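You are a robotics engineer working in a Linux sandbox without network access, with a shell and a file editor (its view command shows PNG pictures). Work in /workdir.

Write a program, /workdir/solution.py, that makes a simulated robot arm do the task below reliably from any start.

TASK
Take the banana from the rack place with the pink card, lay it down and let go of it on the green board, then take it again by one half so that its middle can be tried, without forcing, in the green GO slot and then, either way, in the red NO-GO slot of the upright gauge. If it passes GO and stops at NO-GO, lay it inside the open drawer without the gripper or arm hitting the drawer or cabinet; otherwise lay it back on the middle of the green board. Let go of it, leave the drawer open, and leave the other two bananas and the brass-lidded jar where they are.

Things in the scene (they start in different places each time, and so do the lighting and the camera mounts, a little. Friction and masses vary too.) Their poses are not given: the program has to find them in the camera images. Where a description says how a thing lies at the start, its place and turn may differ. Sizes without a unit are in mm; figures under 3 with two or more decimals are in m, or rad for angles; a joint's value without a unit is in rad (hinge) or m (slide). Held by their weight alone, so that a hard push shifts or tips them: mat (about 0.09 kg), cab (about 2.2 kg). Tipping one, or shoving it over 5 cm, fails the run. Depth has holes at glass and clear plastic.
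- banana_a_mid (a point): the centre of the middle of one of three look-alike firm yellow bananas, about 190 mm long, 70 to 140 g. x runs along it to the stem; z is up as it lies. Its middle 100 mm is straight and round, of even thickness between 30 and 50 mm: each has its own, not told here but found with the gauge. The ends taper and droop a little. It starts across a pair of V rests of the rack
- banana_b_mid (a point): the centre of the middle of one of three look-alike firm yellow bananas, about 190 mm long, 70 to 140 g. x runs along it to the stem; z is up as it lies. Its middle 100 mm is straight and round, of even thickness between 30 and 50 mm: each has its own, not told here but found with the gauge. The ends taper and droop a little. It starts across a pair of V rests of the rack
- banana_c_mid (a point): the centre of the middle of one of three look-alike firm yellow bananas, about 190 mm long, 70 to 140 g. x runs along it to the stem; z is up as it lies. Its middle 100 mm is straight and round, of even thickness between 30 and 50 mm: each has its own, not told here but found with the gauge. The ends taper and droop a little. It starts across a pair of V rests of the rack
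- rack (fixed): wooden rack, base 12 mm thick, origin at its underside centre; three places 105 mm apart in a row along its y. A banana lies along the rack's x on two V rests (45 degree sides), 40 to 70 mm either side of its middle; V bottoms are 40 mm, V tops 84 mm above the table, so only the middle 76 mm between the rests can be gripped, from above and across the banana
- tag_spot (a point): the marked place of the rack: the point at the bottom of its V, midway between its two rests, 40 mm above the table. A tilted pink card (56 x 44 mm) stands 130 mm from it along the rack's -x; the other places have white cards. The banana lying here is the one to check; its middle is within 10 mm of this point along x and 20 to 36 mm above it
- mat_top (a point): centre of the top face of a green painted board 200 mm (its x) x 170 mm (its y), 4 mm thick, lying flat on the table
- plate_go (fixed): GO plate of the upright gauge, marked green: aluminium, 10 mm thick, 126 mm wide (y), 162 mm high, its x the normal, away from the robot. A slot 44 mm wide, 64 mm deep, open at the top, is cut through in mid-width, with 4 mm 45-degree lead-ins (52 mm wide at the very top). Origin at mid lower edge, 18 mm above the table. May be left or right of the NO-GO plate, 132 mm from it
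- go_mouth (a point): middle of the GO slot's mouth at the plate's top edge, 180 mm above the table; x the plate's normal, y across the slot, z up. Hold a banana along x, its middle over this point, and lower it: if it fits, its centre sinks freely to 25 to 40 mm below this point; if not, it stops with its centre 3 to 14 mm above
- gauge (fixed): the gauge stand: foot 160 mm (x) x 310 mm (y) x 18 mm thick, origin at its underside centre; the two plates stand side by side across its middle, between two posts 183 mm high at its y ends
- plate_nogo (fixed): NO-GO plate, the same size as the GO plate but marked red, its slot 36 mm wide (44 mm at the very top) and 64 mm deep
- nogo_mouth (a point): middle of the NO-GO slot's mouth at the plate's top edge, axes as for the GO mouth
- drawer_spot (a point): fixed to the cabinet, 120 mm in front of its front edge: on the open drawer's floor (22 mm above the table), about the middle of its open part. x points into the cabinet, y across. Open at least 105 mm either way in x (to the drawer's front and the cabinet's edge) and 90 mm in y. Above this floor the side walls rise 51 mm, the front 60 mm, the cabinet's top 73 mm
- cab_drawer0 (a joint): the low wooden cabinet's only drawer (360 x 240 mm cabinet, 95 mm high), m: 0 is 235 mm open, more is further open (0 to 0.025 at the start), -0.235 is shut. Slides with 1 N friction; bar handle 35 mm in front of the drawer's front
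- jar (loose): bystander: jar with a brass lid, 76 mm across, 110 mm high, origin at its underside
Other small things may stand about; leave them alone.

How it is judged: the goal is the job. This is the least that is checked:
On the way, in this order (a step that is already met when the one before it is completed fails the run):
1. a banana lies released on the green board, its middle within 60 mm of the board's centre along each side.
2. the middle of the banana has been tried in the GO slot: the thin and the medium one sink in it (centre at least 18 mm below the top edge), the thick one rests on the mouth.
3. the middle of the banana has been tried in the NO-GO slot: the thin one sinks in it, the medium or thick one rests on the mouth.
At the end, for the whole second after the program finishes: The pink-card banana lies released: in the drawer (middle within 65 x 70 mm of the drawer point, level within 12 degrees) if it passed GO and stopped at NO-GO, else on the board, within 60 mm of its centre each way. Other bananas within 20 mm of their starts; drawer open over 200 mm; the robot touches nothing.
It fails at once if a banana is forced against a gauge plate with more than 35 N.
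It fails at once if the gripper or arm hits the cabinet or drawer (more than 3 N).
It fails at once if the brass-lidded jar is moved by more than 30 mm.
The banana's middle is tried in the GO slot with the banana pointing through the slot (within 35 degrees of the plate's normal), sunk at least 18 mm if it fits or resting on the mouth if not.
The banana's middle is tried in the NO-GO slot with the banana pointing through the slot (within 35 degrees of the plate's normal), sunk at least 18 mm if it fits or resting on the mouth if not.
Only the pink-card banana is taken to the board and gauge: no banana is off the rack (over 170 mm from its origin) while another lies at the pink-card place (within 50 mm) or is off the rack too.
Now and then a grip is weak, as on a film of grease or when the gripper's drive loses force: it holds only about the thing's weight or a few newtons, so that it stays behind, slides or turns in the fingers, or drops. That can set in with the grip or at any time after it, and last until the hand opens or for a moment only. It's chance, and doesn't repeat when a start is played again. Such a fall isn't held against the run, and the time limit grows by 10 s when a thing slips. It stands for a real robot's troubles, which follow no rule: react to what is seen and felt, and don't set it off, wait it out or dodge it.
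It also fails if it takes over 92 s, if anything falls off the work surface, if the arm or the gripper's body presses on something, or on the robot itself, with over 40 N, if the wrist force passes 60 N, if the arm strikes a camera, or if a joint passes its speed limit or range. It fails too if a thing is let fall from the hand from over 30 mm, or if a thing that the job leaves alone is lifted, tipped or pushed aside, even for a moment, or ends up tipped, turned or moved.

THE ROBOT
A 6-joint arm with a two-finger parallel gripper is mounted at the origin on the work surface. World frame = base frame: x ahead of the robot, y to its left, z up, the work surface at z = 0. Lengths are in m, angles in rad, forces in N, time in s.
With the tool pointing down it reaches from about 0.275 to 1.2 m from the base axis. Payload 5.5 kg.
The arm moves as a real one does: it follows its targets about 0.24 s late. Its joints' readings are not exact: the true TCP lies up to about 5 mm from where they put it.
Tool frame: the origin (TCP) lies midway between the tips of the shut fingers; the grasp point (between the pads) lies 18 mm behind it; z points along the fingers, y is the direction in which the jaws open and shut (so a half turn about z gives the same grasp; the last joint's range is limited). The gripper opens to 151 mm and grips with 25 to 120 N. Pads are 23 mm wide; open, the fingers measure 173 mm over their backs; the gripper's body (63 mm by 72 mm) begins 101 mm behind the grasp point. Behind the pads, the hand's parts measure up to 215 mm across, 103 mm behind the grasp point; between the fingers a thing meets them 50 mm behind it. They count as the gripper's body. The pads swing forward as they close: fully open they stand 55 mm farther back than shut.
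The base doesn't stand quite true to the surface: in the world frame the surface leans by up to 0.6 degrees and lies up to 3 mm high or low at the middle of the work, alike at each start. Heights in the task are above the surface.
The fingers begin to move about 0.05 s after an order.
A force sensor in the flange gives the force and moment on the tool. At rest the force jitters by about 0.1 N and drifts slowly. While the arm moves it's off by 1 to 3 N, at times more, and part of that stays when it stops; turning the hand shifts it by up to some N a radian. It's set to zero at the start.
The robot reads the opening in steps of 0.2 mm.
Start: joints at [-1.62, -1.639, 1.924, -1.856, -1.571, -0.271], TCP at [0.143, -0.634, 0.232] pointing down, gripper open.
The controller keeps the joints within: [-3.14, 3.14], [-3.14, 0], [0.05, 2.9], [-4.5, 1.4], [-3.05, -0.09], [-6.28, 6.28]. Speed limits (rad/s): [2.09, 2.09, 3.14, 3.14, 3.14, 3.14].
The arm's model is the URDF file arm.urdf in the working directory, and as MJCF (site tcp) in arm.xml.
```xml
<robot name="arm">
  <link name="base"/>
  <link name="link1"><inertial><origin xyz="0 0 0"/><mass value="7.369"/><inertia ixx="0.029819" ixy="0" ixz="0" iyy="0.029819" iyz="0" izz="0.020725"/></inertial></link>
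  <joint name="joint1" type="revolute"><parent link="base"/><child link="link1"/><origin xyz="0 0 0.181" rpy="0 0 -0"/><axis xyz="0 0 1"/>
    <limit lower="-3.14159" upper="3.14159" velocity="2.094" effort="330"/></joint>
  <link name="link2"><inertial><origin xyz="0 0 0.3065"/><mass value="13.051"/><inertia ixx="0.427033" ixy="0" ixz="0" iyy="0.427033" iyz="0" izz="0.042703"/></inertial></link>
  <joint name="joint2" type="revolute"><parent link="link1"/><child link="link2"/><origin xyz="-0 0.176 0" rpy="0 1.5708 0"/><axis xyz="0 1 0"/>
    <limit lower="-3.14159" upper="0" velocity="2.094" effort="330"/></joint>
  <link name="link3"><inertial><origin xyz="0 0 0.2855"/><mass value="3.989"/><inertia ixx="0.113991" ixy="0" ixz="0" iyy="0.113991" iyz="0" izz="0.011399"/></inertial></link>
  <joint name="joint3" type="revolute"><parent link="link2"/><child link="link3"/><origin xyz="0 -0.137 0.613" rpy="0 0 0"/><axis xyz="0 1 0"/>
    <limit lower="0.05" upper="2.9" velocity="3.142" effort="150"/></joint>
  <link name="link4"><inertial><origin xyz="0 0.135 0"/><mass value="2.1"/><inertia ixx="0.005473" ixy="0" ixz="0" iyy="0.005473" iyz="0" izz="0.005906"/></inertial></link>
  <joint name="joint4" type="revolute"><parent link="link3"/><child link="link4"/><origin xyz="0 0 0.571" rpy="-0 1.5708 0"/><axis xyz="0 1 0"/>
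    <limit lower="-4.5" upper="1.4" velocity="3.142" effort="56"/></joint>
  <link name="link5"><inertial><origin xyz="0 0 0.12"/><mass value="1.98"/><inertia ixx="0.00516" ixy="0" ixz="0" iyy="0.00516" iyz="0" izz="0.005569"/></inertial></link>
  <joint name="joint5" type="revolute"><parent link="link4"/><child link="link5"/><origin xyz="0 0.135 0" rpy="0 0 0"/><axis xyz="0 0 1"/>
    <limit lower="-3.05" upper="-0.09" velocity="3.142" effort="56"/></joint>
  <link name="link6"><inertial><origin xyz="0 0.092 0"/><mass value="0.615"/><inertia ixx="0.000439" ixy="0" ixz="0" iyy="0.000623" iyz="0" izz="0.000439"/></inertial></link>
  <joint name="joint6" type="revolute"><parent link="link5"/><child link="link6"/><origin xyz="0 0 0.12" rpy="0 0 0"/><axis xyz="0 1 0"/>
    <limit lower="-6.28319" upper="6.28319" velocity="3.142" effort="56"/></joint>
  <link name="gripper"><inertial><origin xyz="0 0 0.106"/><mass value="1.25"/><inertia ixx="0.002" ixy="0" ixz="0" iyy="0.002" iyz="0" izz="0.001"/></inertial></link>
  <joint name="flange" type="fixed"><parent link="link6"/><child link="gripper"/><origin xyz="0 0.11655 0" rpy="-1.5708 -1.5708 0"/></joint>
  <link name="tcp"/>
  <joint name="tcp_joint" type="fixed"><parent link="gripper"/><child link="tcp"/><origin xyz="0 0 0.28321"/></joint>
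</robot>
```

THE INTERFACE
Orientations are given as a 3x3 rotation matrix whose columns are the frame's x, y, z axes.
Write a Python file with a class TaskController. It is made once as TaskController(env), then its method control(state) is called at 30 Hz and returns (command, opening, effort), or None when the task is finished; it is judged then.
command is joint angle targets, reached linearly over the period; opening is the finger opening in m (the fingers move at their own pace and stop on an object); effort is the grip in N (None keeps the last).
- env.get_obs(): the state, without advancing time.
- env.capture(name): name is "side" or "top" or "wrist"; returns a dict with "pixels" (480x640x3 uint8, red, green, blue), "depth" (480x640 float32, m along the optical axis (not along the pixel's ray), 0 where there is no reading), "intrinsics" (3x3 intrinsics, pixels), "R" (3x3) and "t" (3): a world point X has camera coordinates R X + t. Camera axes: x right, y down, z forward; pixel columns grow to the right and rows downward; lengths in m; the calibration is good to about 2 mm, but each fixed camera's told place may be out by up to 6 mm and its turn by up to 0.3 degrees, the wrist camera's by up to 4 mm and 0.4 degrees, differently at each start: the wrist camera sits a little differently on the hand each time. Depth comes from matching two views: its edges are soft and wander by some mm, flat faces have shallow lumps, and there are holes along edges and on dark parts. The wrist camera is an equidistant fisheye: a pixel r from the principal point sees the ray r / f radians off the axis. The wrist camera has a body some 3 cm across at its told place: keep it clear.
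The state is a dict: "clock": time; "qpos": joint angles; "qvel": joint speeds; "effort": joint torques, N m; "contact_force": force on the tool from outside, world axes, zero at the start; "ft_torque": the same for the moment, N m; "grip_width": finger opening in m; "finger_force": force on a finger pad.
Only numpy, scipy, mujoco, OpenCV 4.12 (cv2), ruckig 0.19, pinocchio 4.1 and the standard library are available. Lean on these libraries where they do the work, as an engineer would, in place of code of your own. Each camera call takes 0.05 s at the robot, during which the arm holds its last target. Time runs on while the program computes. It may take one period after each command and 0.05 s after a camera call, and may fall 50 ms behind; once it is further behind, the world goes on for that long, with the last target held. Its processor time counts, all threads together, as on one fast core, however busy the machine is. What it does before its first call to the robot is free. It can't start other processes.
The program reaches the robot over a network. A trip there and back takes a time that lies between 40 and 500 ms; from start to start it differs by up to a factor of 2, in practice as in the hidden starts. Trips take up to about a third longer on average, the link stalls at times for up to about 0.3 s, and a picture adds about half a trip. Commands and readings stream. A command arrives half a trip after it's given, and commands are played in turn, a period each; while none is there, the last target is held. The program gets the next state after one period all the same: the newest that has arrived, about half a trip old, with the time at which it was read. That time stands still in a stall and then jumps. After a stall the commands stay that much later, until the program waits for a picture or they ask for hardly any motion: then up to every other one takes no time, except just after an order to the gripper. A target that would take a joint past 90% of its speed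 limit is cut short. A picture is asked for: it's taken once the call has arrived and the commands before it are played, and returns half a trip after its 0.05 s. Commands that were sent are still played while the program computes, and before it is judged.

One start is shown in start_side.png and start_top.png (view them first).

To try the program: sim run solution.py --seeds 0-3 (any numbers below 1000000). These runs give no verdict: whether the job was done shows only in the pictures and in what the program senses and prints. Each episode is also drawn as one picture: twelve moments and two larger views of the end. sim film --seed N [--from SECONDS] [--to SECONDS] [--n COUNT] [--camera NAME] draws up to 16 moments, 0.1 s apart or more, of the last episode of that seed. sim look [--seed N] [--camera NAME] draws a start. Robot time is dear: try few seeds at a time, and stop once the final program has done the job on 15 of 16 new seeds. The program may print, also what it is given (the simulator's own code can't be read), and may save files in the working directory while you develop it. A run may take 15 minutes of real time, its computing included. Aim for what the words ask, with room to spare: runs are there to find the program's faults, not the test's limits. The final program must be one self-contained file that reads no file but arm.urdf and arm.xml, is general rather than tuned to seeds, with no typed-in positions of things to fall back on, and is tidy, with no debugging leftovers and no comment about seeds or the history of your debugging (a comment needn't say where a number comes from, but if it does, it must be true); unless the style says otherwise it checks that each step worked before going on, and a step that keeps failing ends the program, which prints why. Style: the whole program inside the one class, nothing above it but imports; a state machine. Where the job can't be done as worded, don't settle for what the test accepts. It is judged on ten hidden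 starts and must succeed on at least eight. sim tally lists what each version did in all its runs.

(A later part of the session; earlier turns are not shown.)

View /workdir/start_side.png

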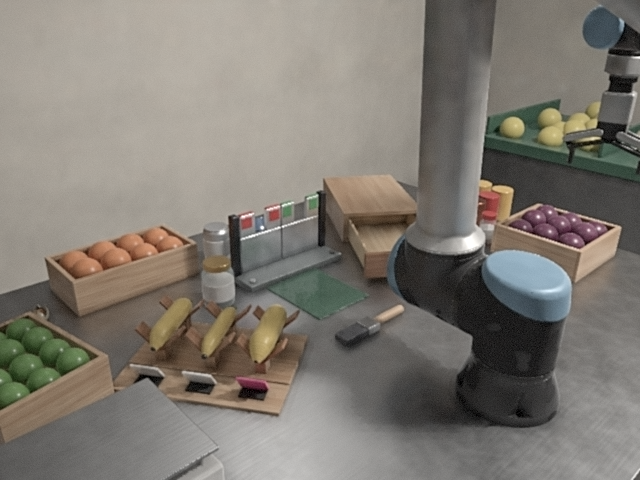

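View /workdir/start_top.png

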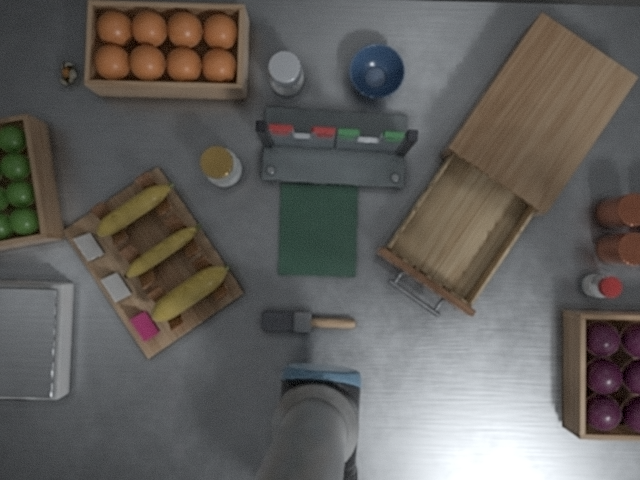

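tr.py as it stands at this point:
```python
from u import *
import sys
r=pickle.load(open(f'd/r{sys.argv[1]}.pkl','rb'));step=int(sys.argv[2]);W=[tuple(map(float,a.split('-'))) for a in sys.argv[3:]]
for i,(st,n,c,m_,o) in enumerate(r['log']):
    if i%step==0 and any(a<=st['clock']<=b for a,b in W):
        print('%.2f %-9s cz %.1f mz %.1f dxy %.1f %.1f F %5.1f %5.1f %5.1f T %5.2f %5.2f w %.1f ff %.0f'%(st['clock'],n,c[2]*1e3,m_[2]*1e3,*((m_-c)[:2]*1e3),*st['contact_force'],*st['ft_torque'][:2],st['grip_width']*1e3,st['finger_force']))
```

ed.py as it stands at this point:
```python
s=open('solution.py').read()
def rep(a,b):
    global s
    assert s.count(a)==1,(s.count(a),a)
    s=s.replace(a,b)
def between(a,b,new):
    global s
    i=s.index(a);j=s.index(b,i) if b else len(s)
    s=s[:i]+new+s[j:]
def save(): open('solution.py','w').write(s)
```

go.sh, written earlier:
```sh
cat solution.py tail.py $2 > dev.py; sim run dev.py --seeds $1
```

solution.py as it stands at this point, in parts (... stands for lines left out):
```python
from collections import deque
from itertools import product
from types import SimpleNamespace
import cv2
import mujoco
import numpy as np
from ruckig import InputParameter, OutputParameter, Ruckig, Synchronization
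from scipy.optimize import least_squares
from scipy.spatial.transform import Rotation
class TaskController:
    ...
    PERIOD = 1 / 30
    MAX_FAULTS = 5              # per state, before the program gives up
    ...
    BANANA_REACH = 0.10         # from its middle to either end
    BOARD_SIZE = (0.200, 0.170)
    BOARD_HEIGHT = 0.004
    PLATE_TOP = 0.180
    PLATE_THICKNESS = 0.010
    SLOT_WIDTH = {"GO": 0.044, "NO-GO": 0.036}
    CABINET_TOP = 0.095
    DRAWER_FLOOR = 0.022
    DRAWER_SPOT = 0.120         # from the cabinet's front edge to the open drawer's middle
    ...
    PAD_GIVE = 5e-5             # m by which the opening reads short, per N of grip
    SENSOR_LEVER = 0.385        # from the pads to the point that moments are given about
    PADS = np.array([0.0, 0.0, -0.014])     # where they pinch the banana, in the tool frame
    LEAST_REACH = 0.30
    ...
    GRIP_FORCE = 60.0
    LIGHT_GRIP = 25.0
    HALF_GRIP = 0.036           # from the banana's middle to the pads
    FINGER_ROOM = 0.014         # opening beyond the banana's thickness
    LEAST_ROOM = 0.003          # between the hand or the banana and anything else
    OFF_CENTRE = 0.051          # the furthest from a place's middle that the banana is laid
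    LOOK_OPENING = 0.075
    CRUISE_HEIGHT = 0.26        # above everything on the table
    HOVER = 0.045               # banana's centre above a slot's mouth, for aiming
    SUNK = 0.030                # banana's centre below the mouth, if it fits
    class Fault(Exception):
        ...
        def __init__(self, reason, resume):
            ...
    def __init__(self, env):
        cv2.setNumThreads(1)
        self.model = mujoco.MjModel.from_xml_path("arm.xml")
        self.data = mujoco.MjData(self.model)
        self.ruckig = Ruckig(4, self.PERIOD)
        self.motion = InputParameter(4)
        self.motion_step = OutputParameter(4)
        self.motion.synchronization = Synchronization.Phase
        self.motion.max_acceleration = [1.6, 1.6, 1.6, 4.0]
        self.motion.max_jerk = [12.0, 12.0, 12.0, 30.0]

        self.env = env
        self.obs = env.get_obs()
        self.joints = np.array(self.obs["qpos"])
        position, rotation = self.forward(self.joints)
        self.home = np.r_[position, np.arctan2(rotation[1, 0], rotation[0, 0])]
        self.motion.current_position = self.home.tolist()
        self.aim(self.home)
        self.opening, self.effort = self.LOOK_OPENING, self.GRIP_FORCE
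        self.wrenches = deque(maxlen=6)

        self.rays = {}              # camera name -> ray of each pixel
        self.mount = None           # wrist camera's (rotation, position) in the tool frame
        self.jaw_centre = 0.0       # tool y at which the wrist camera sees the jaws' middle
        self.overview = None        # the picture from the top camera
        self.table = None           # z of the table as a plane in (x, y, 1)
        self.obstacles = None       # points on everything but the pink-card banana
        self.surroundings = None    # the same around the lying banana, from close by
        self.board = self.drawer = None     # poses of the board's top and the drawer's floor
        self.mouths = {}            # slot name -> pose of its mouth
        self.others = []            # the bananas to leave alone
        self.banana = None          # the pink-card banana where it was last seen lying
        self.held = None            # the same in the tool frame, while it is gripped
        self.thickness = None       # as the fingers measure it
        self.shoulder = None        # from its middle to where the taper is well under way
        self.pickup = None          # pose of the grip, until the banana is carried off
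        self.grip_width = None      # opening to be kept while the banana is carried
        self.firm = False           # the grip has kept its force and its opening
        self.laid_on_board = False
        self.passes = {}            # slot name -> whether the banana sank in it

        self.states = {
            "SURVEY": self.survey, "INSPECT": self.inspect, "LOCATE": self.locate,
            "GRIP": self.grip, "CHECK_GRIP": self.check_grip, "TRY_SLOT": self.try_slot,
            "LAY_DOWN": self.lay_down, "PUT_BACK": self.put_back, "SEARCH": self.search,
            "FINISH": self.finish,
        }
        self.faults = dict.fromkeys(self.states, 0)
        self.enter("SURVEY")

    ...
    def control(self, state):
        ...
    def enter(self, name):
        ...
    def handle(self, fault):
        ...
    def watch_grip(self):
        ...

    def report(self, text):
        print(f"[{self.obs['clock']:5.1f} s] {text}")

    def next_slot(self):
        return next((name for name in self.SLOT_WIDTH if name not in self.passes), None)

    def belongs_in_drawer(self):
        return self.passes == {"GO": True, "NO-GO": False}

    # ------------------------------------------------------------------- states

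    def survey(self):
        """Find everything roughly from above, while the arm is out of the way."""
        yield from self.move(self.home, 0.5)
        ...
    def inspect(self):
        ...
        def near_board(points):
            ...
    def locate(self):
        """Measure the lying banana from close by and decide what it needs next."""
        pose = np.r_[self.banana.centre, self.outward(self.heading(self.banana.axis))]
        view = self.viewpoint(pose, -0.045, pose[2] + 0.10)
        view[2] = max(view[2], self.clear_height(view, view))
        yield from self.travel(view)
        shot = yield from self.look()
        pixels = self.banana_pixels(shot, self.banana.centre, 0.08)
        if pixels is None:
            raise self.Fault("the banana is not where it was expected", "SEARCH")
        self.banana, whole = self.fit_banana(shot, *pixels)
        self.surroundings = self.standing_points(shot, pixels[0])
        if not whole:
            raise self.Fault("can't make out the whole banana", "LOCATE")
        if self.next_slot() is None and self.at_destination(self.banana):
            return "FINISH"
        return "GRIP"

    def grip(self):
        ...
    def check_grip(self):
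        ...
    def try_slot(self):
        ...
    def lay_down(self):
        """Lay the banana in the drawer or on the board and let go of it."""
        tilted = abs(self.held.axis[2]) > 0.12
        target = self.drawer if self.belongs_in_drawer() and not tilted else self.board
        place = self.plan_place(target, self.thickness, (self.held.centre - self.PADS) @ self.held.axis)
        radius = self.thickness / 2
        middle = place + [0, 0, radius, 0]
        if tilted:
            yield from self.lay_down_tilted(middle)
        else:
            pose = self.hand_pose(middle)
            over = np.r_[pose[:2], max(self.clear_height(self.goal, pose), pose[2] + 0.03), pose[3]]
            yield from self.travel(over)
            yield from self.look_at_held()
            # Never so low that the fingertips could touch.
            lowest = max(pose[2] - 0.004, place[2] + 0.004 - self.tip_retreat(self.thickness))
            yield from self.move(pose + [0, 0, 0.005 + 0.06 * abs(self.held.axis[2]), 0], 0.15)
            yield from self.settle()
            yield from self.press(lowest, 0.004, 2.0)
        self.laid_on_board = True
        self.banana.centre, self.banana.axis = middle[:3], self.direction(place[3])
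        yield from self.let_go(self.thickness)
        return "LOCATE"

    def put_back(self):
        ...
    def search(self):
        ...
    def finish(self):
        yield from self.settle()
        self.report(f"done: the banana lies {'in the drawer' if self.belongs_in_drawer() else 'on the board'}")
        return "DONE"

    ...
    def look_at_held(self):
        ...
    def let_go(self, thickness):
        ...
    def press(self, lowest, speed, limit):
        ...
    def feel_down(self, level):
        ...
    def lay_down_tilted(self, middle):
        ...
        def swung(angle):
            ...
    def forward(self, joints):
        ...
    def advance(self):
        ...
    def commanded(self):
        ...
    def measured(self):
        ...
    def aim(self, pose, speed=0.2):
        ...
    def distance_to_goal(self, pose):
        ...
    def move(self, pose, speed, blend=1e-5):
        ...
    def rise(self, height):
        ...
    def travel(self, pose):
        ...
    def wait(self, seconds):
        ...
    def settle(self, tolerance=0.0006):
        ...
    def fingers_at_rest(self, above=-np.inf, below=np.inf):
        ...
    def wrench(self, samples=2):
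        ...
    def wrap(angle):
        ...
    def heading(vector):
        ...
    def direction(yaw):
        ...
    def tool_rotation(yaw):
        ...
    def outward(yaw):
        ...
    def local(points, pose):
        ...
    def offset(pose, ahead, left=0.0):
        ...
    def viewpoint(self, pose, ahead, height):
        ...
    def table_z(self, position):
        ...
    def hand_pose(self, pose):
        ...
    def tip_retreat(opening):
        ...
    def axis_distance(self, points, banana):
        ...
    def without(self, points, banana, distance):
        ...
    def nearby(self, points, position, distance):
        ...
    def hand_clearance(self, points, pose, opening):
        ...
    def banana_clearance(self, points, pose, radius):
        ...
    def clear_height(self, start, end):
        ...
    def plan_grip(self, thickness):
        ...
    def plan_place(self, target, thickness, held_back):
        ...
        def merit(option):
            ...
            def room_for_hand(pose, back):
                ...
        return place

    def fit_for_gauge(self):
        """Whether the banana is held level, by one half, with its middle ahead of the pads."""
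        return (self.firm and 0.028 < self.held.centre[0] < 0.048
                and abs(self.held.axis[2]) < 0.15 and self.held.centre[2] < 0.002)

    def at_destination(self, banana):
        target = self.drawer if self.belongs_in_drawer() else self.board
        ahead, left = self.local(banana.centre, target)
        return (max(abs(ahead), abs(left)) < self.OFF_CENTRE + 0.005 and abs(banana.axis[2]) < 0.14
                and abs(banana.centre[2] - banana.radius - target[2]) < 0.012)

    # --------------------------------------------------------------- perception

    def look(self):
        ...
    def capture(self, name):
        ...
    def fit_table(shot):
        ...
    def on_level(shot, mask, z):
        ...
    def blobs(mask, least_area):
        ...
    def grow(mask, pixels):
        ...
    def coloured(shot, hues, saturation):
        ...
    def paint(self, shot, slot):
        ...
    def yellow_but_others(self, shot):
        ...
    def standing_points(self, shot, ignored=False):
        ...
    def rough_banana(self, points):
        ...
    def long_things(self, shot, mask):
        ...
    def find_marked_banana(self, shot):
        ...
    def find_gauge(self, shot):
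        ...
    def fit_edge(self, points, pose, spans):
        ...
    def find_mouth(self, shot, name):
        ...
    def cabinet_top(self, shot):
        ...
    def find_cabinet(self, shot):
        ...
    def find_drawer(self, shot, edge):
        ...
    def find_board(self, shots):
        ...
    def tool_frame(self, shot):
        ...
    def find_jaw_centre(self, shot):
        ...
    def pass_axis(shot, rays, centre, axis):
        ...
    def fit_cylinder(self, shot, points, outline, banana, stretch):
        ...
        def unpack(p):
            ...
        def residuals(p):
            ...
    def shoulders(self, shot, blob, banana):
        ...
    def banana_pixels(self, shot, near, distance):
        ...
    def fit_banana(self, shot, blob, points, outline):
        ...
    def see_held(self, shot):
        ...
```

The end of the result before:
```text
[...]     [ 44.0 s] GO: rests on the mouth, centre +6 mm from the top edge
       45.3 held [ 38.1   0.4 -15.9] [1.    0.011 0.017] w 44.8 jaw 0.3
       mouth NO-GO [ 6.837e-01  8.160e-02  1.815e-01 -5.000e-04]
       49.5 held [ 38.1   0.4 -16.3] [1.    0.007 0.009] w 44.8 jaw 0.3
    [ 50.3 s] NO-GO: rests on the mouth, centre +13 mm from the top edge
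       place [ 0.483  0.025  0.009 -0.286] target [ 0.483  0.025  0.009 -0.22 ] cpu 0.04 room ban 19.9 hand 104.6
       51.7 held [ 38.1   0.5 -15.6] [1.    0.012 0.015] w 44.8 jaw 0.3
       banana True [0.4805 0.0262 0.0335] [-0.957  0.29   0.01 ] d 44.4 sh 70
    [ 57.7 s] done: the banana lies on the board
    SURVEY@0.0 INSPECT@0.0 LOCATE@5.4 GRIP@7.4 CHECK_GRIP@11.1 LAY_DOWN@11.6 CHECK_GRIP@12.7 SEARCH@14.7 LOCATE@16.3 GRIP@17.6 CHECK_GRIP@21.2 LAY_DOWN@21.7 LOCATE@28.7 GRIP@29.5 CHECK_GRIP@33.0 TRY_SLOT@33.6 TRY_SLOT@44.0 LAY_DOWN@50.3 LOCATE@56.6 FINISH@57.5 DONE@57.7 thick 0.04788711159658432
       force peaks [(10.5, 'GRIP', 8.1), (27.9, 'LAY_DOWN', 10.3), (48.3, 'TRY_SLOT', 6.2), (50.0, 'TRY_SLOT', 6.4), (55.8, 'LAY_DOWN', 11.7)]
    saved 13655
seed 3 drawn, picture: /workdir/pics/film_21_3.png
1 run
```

```bash
cd /workdir; python tr.py 17805 4 25.9-27.2; python - <<'E'
from ed import *
rep('''        if self.next_slot() is None and self.at_destination(self.banana):
            return "FINISH"
''','''        self.laid_on_board |= self.set_down and self.lies_on(self.board)
        self.set_down = False
        if self.next_slot() is None and self.lies_on(self.destination()):
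            return "FINISH"
''')
rep('''        self.laid_on_board = True
        self.banana.centre''','''        self.set_down = True
        self.banana.centre''')
rep("        self.laid_on_board = False\n","        self.set_down = False       # the banana has just been laid down on purpose\n        self.laid_on_board = False\n")
rep('''    def at_destination(self, banana):
        target = self.drawer if self.belongs_in_drawer() else self.board
''','''    def lies_on(self, target):
        """Whether the banana lies level on the board or the drawer's floor, near its middle."""
        banana = self.banana
''')
rep('''    def belongs_in_drawer(self):
        return self.passes == {"GO": True, "NO-GO": False}
''','''    def destination(self):
        return self.drawer if self.passes == {"GO": True, "NO-GO": False} else self.board
''')
rep("target = self.drawer if self.belongs_in_drawer() and not tilted else self.board","target = self.board if tilted else self.destination()")
rep('''        self.report(f"done: the banana lies {'in the drawer' if self.belongs_in_drawer() else 'on the board'}")''','''        where = "in the drawer" if self.destination() is self.drawer else "on the board"
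        self.report(f"done: the banana lies {where}")''')
save()
E
mk(){ (echo "STATE,NP,LAID,DELAY,DUR,GAP=$2"; cat inj.py) > inj_$1.py; }
mk c "'TRY_SLOT',0,True,1.0,0.9,-0.00004"; mk d "'TRY_SLOT',0,True,3.0,0.5,0.004"
sh go.sh 13 inj_c.py | cut -c1-420;  sh go.sh 4 inj_d.py | cut -c1-420
```

```text
25.96 TRY_SLOT  cz 133.8 mz 53.5 dxy -0.3 0.1 F   2.4  -2.8  -2.1 T -0.01  0.08 w 36.3 ff 65
26.09 TRY_SLOT  cz 173.7 mz 77.4 dxy 0.4 -0.2 F   2.1  -3.2  -2.3 T -0.02  0.05 w 36.3 ff 65
26.23 CHECK_GRIP cz 204.6 mz 110.7 dxy 1.2 -0.5 F   3.4  -3.9  -2.7 T -0.02  0.03 w 39.6 ff 5
26.36 CHECK_GRIP cz 209.1 mz 147.9 dxy 1.5 -0.7 F   2.1  -3.0  -0.2 T -0.02  0.04 w 39.6 ff 5
26.49 CHECK_GRIP cz 193.5 mz 180.3 dxy 1.3 -0.6 F   4.1  -2.6   0.8 T -0.02  0.06 w 39.6 ff 5
26.62 CHECK_GRIP cz 183.4 mz 196.6 dxy 0.6 -0.3 F   2.4  -3.4   1.0 T -0.01  0.06 w 39.6 ff 5
26.76 CHECK_GRIP cz 183.2 mz 195.3 dxy 0.1 -0.0 F   2.5  -3.2   0.2 T -0.01  0.08 w 39.6 ff 5
26.89 CHECK_GRIP cz 183.2 mz 189.0 dxy -0.2 0.1 F   3.1  -2.9  -0.9 T -0.02  0.07 w 39.6 ff 5
26.89 CHECK_GRIP cz 183.2 mz 189.0 dxy -0.2 0.1 F   3.1  -2.9  -0.9 T -0.02  0.07 w 39.6 ff 5
27.16 CHECK_GRIP cz 183.2 mz 184.0 dxy -0.1 0.1 F   2.9  -2.5  -0.3 T -0.03  0.09 w 39.6 ff 5
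seed 13: ran (71.17 s, 0.58 s of it while the program computed)
  peaks (forces smoothed over 0.04 s; joint_speed as a share of its limit): {'wrist_N': 16.18, 'joint_speed': 0.56}
  printed:
       mouth GO [0.6892 0.0482 0.1805 0.023 ]
       mouth NO-GO [0.6868 0.1793 0.1807 0.0108]
       banana True [0.4741 0.3323 0.0718] [-0.517  0.856 -0.002] d 37.6 sh 70
       place [0.425 0.017 0.008 0.122] target [0.425 0.017 0.008 0.122] cpu 0.12 room ban 22.7 hand 38.9
       grip [ 0.477  0.334  0.057 -1.027] room 21.2
       12.4 held [ -0.1   2.1 -13.2] [1.    0.012 0.008] w 36.3 jaw 3.0
       place [0.425 0.017 0.008 0.122] target [0.425 0.017 0.008 0.122] cpu 0.12 room ban 22.7 hand 39.3
       15.3 held [ -0.1   2.8 -13.6] [ 1.    -0.003  0.004] w 36.3 jaw 3.0
       banana True [0.4252 0.0172 0.0282] [-0.99  -0.142  0.001] d 38.2 sh 70
       grip [0.389 0.015 0.014 0.143] room 55.9
       25.1 held [ 36.    2.9 -13.6] [1.    0.012 0.008] w 36.3 jaw 3.0
       inject on 26.1667
    [ 26.4 s] TRY_SLOT: the grip has lost its force
       26.8 held [33.   2.6 -5.9] [0.97  0.007 0.244] w 39.9 jaw 3.0
       place [0.425 0.017 0.008 0.122] target [0.425 0.017 0.008 0.122] cpu 0.12 room ban 22.7 hand 52.5
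       inject over 27.225
    [ 27.4 s] LAY_DOWN: the banana is slipping out of the fingers
       29.3 held [34.8  2.6 -4.8] [0.97  0.007 0.244] w 36.5 jaw 3.0
       place [0.425 0.017 0.008 0.122] target [0.425 0.017 0.008 0.122] cpu 0.12 room ban 22.7 hand 53.8
       banana True [0.427  0.0179 0.0284] [-0.992 -0.124  0.001] d 38.2 sh 70
       grip [0.391 0.016 0.014 0.125] room 55.9
       41.0 held [ 35.8   2.6 -10.4] [0.998 0.005 0.057] w 36.1 jaw 3.0
       42.7 held [ 35.8   2.5 -10.6] [0.999 0.006 0.052] w 36.1 jaw 3.0
       44.5 held [ 35.8   2.4 -10.6] [0.998 0.01  0.062] w 36.1 jaw 3.0
       mouth GO [0.6889 0.048  0.1806 0.0259]
       53.1 held [ 33.8   2.6 -10.6] [0.999 0.001 0.052] w 36.1 jaw 3.0
    [ 54.3 s] GO: sinks, centre -29 mm from the top edge
       55.6 held [ 35.8   2.4 -10.8] [0.998 0.015 0.057] w 36.1 jaw 3.0
       mouth NO-GO [0.687  0.1797 0.1806 0.0254]
       61.0 held [ 35.9   2.4 -11.2] [0.999 0.013 0.047] w 36.3 jaw 3.0
    [ 61.9 s] NO-GO: rests on the mouth, centre +5 mm from the top edge
       place [ 0.528 -0.247  0.024  0.084] target [ 0.528 -0.247  0.024 -0.449] cpu 0.05 room ban 21.3 hand 25.4
       63.9 held [ 35.8   2.3 -10.7] [0.998 0.008 0.061] w 36.1 jaw 3.0
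       banana True [ 0.527  -0.2469  0.0459] [-0.996 -0.094  0.   ] d 37.0 sh 70
    [ 69.7 s] done: the banana lies in the drawer
    SURVEY@0.0 INSPECT@0.0 LOCATE@5.8 GRIP@8.1 CHECK_GRIP@11.8 LAY_DOWN@12.4 LOCATE@19.7 GRIP@20.8 CHECK_GRIP@24.4 TRY_SLOT@25.1 CHECK_GRIP@26.4 LAY_DOWN@26.8 CHECK_GRIP@27.4 LAY_DOWN@29.3 LOCATE@36.1 GRIP@37.0 CHECK_GRIP@40.4 TRY_SLOT@41.0 TRY_SLOT@54.3 LAY_DOWN@61.9 LOCATE@68.7 FINISH@69.5 DONE@69.7 thick 0.039801047164082524
       force peaks [(18.9, 'LAY_DOWN', 18.2), (33.8, 'LAY_DOWN', 7.5), (36.0, 'LAY_DOWN', 10.2), (61.8, 'TRY_SLOT', 6.6)]
    saved 17805
seed 13 drawn, picture: /workdir/pics/film_22_13.png
1 run
seed 4: ran (80.53 s, 0.46 s of it while the program computed)
  peaks (forces smoothed over 0.04 s; joint_speed as a share of its limit): {'wrist_N': 37.86, 'joint_speed': 0.62}
  printed:
       mouth GO [ 0.6326 -0.134   0.1769 -0.0642]
       mouth NO-GO [ 0.6402 -0.003   0.1777 -0.0568]
       banana True [0.4158 0.1851 0.0635] [-0.698  0.716  0.004] d 29.3 sh 69
       place [ 0.424 -0.045  0.005 -0.141] target [ 0.424 -0.045  0.005 -0.141] cpu 0.13 room ban 32.8 hand 92.0
       grip [ 0.416  0.185  0.052 -0.798] room 28.4
       11.8 held [ 2.7  0.4 -9.9] [ 1.    -0.014  0.013] w 28.0 jaw 0.4
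       place [ 0.424 -0.045  0.005 -0.141] target [ 0.424 -0.045  0.005 -0.141] cpu 0.13 room ban 32.8 hand 90.8
       14.0 held [  2.7   0.5 -10. ] [ 1.    -0.005  0.013] w 28.0 jaw 0.4
       banana True [ 0.4247 -0.0433  0.0196] [-0.988  0.156  0.013] d 31.9 sh 69
       grip [ 0.389 -0.037  0.009 -0.157] room 80.9
       23.6 held [ 36.8   0.7 -10. ] [1.    0.001 0.018] w 28.0 jaw 0.4
       25.2 held [ 34.8   0.4 -10.3] [1.    0.008 0.01 ] w 28.0 jaw 0.4
       inject on 26.5667
    [ 26.7 s] TRY_SLOT: the grip has lost its force
       inject over 27.075
    [ 27.2 s] CHECK_GRIP: no banana to be seen in the hand
       banana True [ 0.4988 -0.1542  0.0269] [-0.971 -0.169 -0.168] d 26.5 sh 69
       grip [ 0.464 -0.16   0.01   0.172] room 24.0
       35.3 held [ 37.1   0.4 -14.8] [ 0.987  0.009 -0.158] w 27.6 jaw 0.4
       place [ 0.424 -0.045  0.005 -0.141] target [ 0.424 -0.045  0.005 -0.141] cpu 0.13 room ban 32.8 hand 77.7
       banana True [ 0.4207 -0.0671  0.0195] [-0.99   0.139  0.013] d 31.8 sh 69
       grip [ 0.385 -0.062  0.009 -0.139] room 55.6
       46.6 held [ 34.8   0.2 -10.3] [1.    0.01  0.014] w 28.0 jaw 0.4
       48.4 held [ 36.8   0.4 -10.5] [1.    0.004 0.015] w 28.0 jaw 0.4
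       50.2 held [ 36.8   0.3 -10.6] [1.    0.009 0.015] w 28.0 jaw 0.4
       mouth GO [ 0.6322 -0.1349  0.1773 -0.055 ]
       58.8 held [ 36.8   0.6 -10.7] [ 1.    -0.002  0.014] w 28.0 jaw 0.4
    [ 60.1 s] GO: sinks, centre -29 mm from the top edge
       61.4 held [ 36.8   0.2 -10.9] [1.    0.017 0.015] w 28.0 jaw 0.4
       mouth NO-GO [ 0.6414 -0.0036  0.1772 -0.0594]
       69.7 held [ 36.9   0.2 -10.9] [1.    0.014 0.012] w 28.0 jaw 0.4
    [ 71.0 s] NO-GO: sinks, centre -29 mm from the top edge
       place [ 0.424 -0.045  0.005 -0.141] target [ 0.424 -0.045  0.005 -0.141] cpu 0.05 room ban 32.8 hand 77.7
       72.8 held [ 36.8   0.3 -10.5] [1.    0.009 0.015] w 28.0 jaw 0.4
       banana True [ 0.423  -0.0439  0.0196] [-0.991  0.13   0.009] d 31.7 sh 69
    [ 79.1 s] done: the banana lies on the board
    SURVEY@0.0 INSPECT@0.0 LOCATE@5.6 GRIP@7.5 CHECK_GRIP@11.2 LAY_DOWN@11.8 LOCATE@18.6 GRIP@19.7 CHECK_GRIP@23.0 TRY_SLOT@23.6 CHECK_GRIP@26.7 SEARCH@27.2 LOCATE@28.4 GRIP@30.6 CHECK_GRIP@34.6 LAY_DOWN@35.3 LOCATE@41.8 GRIP@42.7 CHECK_GRIP@46.1 TRY_SLOT@46.6 TRY_SLOT@60.1 LAY_DOWN@71.0 LOCATE@78.0 FINISH@78.9 DONE@79.1 thick 0.03149722128152847
       force peaks [(10.7, 'GRIP', 17.1), (17.8, 'LAY_DOWN', 15.8), (33.8, 'GRIP', 11.5), (41.0, 'LAY_DOWN', 36.2), (77.2, 'LAY_DOWN', 13.9)]
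    saved 13627
seed 4 drawn, picture: /workdir/pics/film_23_4.png
1 run
```

```bash
cd /workdir; python tr.py 13627 3 38.5-41.5; python tr.py 17805 3 26.1-27.4 39.7-40.8 | cut -c1-18,60-
```

```bash
cd /workdir; sim film --seed 4 --from 26 --to 42 --n 16 --camera side
```

```text
38.52 LAY_DOWN  cz 28.2 mz 30.7 dxy -0.1 0.1 F   4.4  -1.8  -0.7 T -0.06 -0.06 w 27.6 ff 65
38.61 LAY_DOWN  cz 27.0 mz 30.5 dxy -0.1 0.1 F   4.7  -1.9  -0.6 T -0.06 -0.06 w 27.6 ff 65
38.72 LAY_DOWN  cz 25.8 mz 30.0 dxy -0.1 0.1 F   4.8  -1.8  -1.0 T -0.05 -0.06 w 27.6 ff 65
38.82 LAY_DOWN  cz 24.6 mz 29.2 dxy -0.1 0.1 F   3.5  -1.5  -1.5 T -0.04 -0.05 w 27.6 ff 65
38.83 LAY_DOWN  cz 23.4 mz 29.1 dxy -0.1 0.1 F   4.0  -1.6  -1.3 T -0.03 -0.05 w 27.6 ff 65
39.02 LAY_DOWN  cz 22.2 mz 27.1 dxy -0.1 0.1 F   4.4  -1.3  -1.4 T -0.04 -0.07 w 27.6 ff 65
39.12 LAY_DOWN  cz 21.0 mz 25.9 dxy -0.1 0.1 F   4.8  -0.9  -0.3 T -0.03 -0.07 w 27.6 ff 65
39.21 LAY_DOWN  cz 19.8 mz 24.9 dxy -0.1 0.1 F   4.4  -0.8  -0.5 T -0.04 -0.05 w 27.6 ff 65
39.32 LAY_DOWN  cz 18.6 mz 23.6 dxy -0.1 0.1 F   4.3  -1.0  -1.1 T -0.04 -0.05 w 27.6 ff 65
39.42 LAY_DOWN  cz 17.4 mz 22.4 dxy -0.1 0.1 F   4.3  -1.3  -0.4 T -0.03 -0.04 w 27.6 ff 65
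39.52 LAY_DOWN  cz 16.2 mz 21.2 dxy -0.1 0.1 F   4.3  -0.9  -1.4 T -0.02 -0.05 w 27.6 ff 65
39.60 LAY_DOWN  cz 15.0 mz 20.2 dxy -0.1 0.1 F   4.6  -1.0  -1.7 T -0.03 -0.06 w 27.6 ff 65
39.71 LAY_DOWN  cz 13.8 mz 18.9 dxy -0.1 0.1 F   4.9  -0.9  -0.9 T -0.03 -0.06 w 27.6 ff 65
39.82 LAY_DOWN  cz 13.2 mz 17.6 dxy -0.1 0.1 F   4.3  -0.9  -0.8 T -0.04 -0.05 w 27.6 ff 65
39.92 LAY_DOWN  cz 13.2 mz 16.4 dxy -0.1 0.1 F   4.2  -1.1  -0.8 T -0.03 -0.04 w 27.6 ff 65
40.02 LAY_DOWN  cz 13.8 mz 15.4 dxy 0.0 -0.0 F   2.5   0.2   8.9 T  0.50  0.59 w 27.6 ff 67
40.12 LAY_DOWN  cz 15.2 mz 14.9 dxy 0.1 -0.3 F   1.5   1.0  16.6 T  0.78  1.14 w 27.6 ff 68
40.19 LAY_DOWN  cz 15.1 mz 14.8 dxy 0.2 -0.4 F   1.4   1.0  19.1 T  0.86  1.31 w 27.6 ff 68
40.31 LAY_DOWN  cz 14.4 mz 15.0 dxy 0.3 -0.5 F   1.7  -0.1  14.0 T  0.28  1.14 w 27.6 ff 68
40.42 LAY_DOWN  cz 13.6 mz 15.2 dxy 0.2 -0.4 F   2.6  -1.8   8.7 T -0.30  0.77 w 27.6 ff 67
40.51 LAY_DOWN  cz 12.8 mz 15.3 dxy 0.2 -0.4 F   2.3  -1.8   8.0 T -0.29  0.70 w 27.6 ff 67
40.62 LAY_DOWN  cz 12.0 mz 15.1 dxy 0.4 -0.4 F   2.2  -1.2  12.1 T  0.16  1.05 w 27.6 ff 67
40.71 LAY_DOWN  cz 11.2 mz 14.9 dxy 0.7 -0.5 F   1.5   0.4  17.7 T  0.56  1.35 w 27.6 ff 68
40.82 LAY_DOWN  cz 10.8 mz 14.5 dxy 1.1 -0.7 F   0.8   1.0  25.2 T  1.00  1.77 w 27.6 ff 69
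40.92 LAY_DOWN  cz 13.8 mz 14.2 dxy 1.5 -0.9 F  -0.2   1.8  32.9 T  1.39  2.21 w 27.6 ff 70
41.02 LAY_DOWN  cz 14.5 mz 13.9 dxy 2.0 -1.2 F   1.5   0.8  31.7 T  0.88  1.49 w 28.4 ff 59
41.12 LAY_DOWN  cz 14.5 mz 12.1 dxy 0.3 -0.2 F   3.6  -1.2  -1.1 T -0.01 -0.03 w 43.2 ff 0
41.22 LAY_DOWN  cz 14.5 mz 12.5 dxy -0.0 0.0 F   4.3  -1.7  -0.2 T -0.05 -0.09 w 45.5 ff 0
41.32 LAY_DOWN  cz 14.6 mz 13.4 dxy 0.0 -0.0 F   4.9  -1.3  -0.4 T -0.06 -0.12 w 45.5 ff 0
41.42 LAY_DOWN  cz 19.3 mz 14.0 dxy 0.0 -0.0 F   4.1  -1.5  -0.3 T -0.07 -0.12 w 45.5 ff 0
26.10 TRY_SLOT  cz3  -1.9 T -0.02  0.04 w 36.3 ff 65
26.20 TRY_SLOT  cz4   0.4 T -0.03  0.05 w 36.3 ff 65
26.30 TRY_SLOT  cz0   1.4 T -0.02  0.05 w 36.3 ff 65
26.40 CHECK_GRIP c.4   0.5 T -0.02  0.07 w 39.9 ff 3
26.50 CHECK_GRIP c.7  -0.1 T -0.01  0.07 w 39.9 ff 3
26.60 CHECK_GRIP c.0  -1.4 T -0.01  0.08 w 39.9 ff 3
26.70 CHECK_GRIP c.5  -1.1 T -0.02  0.07 w 39.9 ff 3
26.79 CHECK_GRIP c.3  -0.9 T -0.01  0.05 w 39.9 ff 3
27.26 LAY_DOWN  cz.9  -0.9 T -0.02  0.06 w 39.9 ff 3
27.36 LAY_DOWN  cz.0  -1.3 T -0.02  0.06 w 39.9 ff 3
39.71 GRIP      cz  0.1 T -0.02  0.05 w 53.8 ff 0
39.82 GRIP      cz  0.9 T -0.94  0.19 w 40.8 ff 1
39.91 GRIP      cz -1.0 T -0.02  0.03 w 38.5 ff 25
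40.01 GRIP      cz -1.3 T -0.06 -0.01 w 38.5 ff 25
40.12 GRIP      cz -0.7 T -0.03  0.01 w 38.5 ff 25
40.21 GRIP      cz -0.8 T -0.03  0.01 w 38.5 ff 25
40.32 GRIP      cz -1.4 T -0.01  0.01 w 38.5 ff 25
40.42 CHECK_GRIP c  -1.5 T -0.01  0.00 w 38.5 ff 25
40.51 CHECK_GRIP c  -2.1 T -0.02  0.06 w 36.1 ff 65
40.62 CHECK_GRIP c  -0.6 T -0.01  0.05 w 36.1 ff 65
40.71 CHECK_GRIP c  -0.7 T -0.02  0.05 w 36.1 ff 65
```

```text
picture: /workdir/pics/part_1_4.png
```

View /workdir/pics/part_1_4.png

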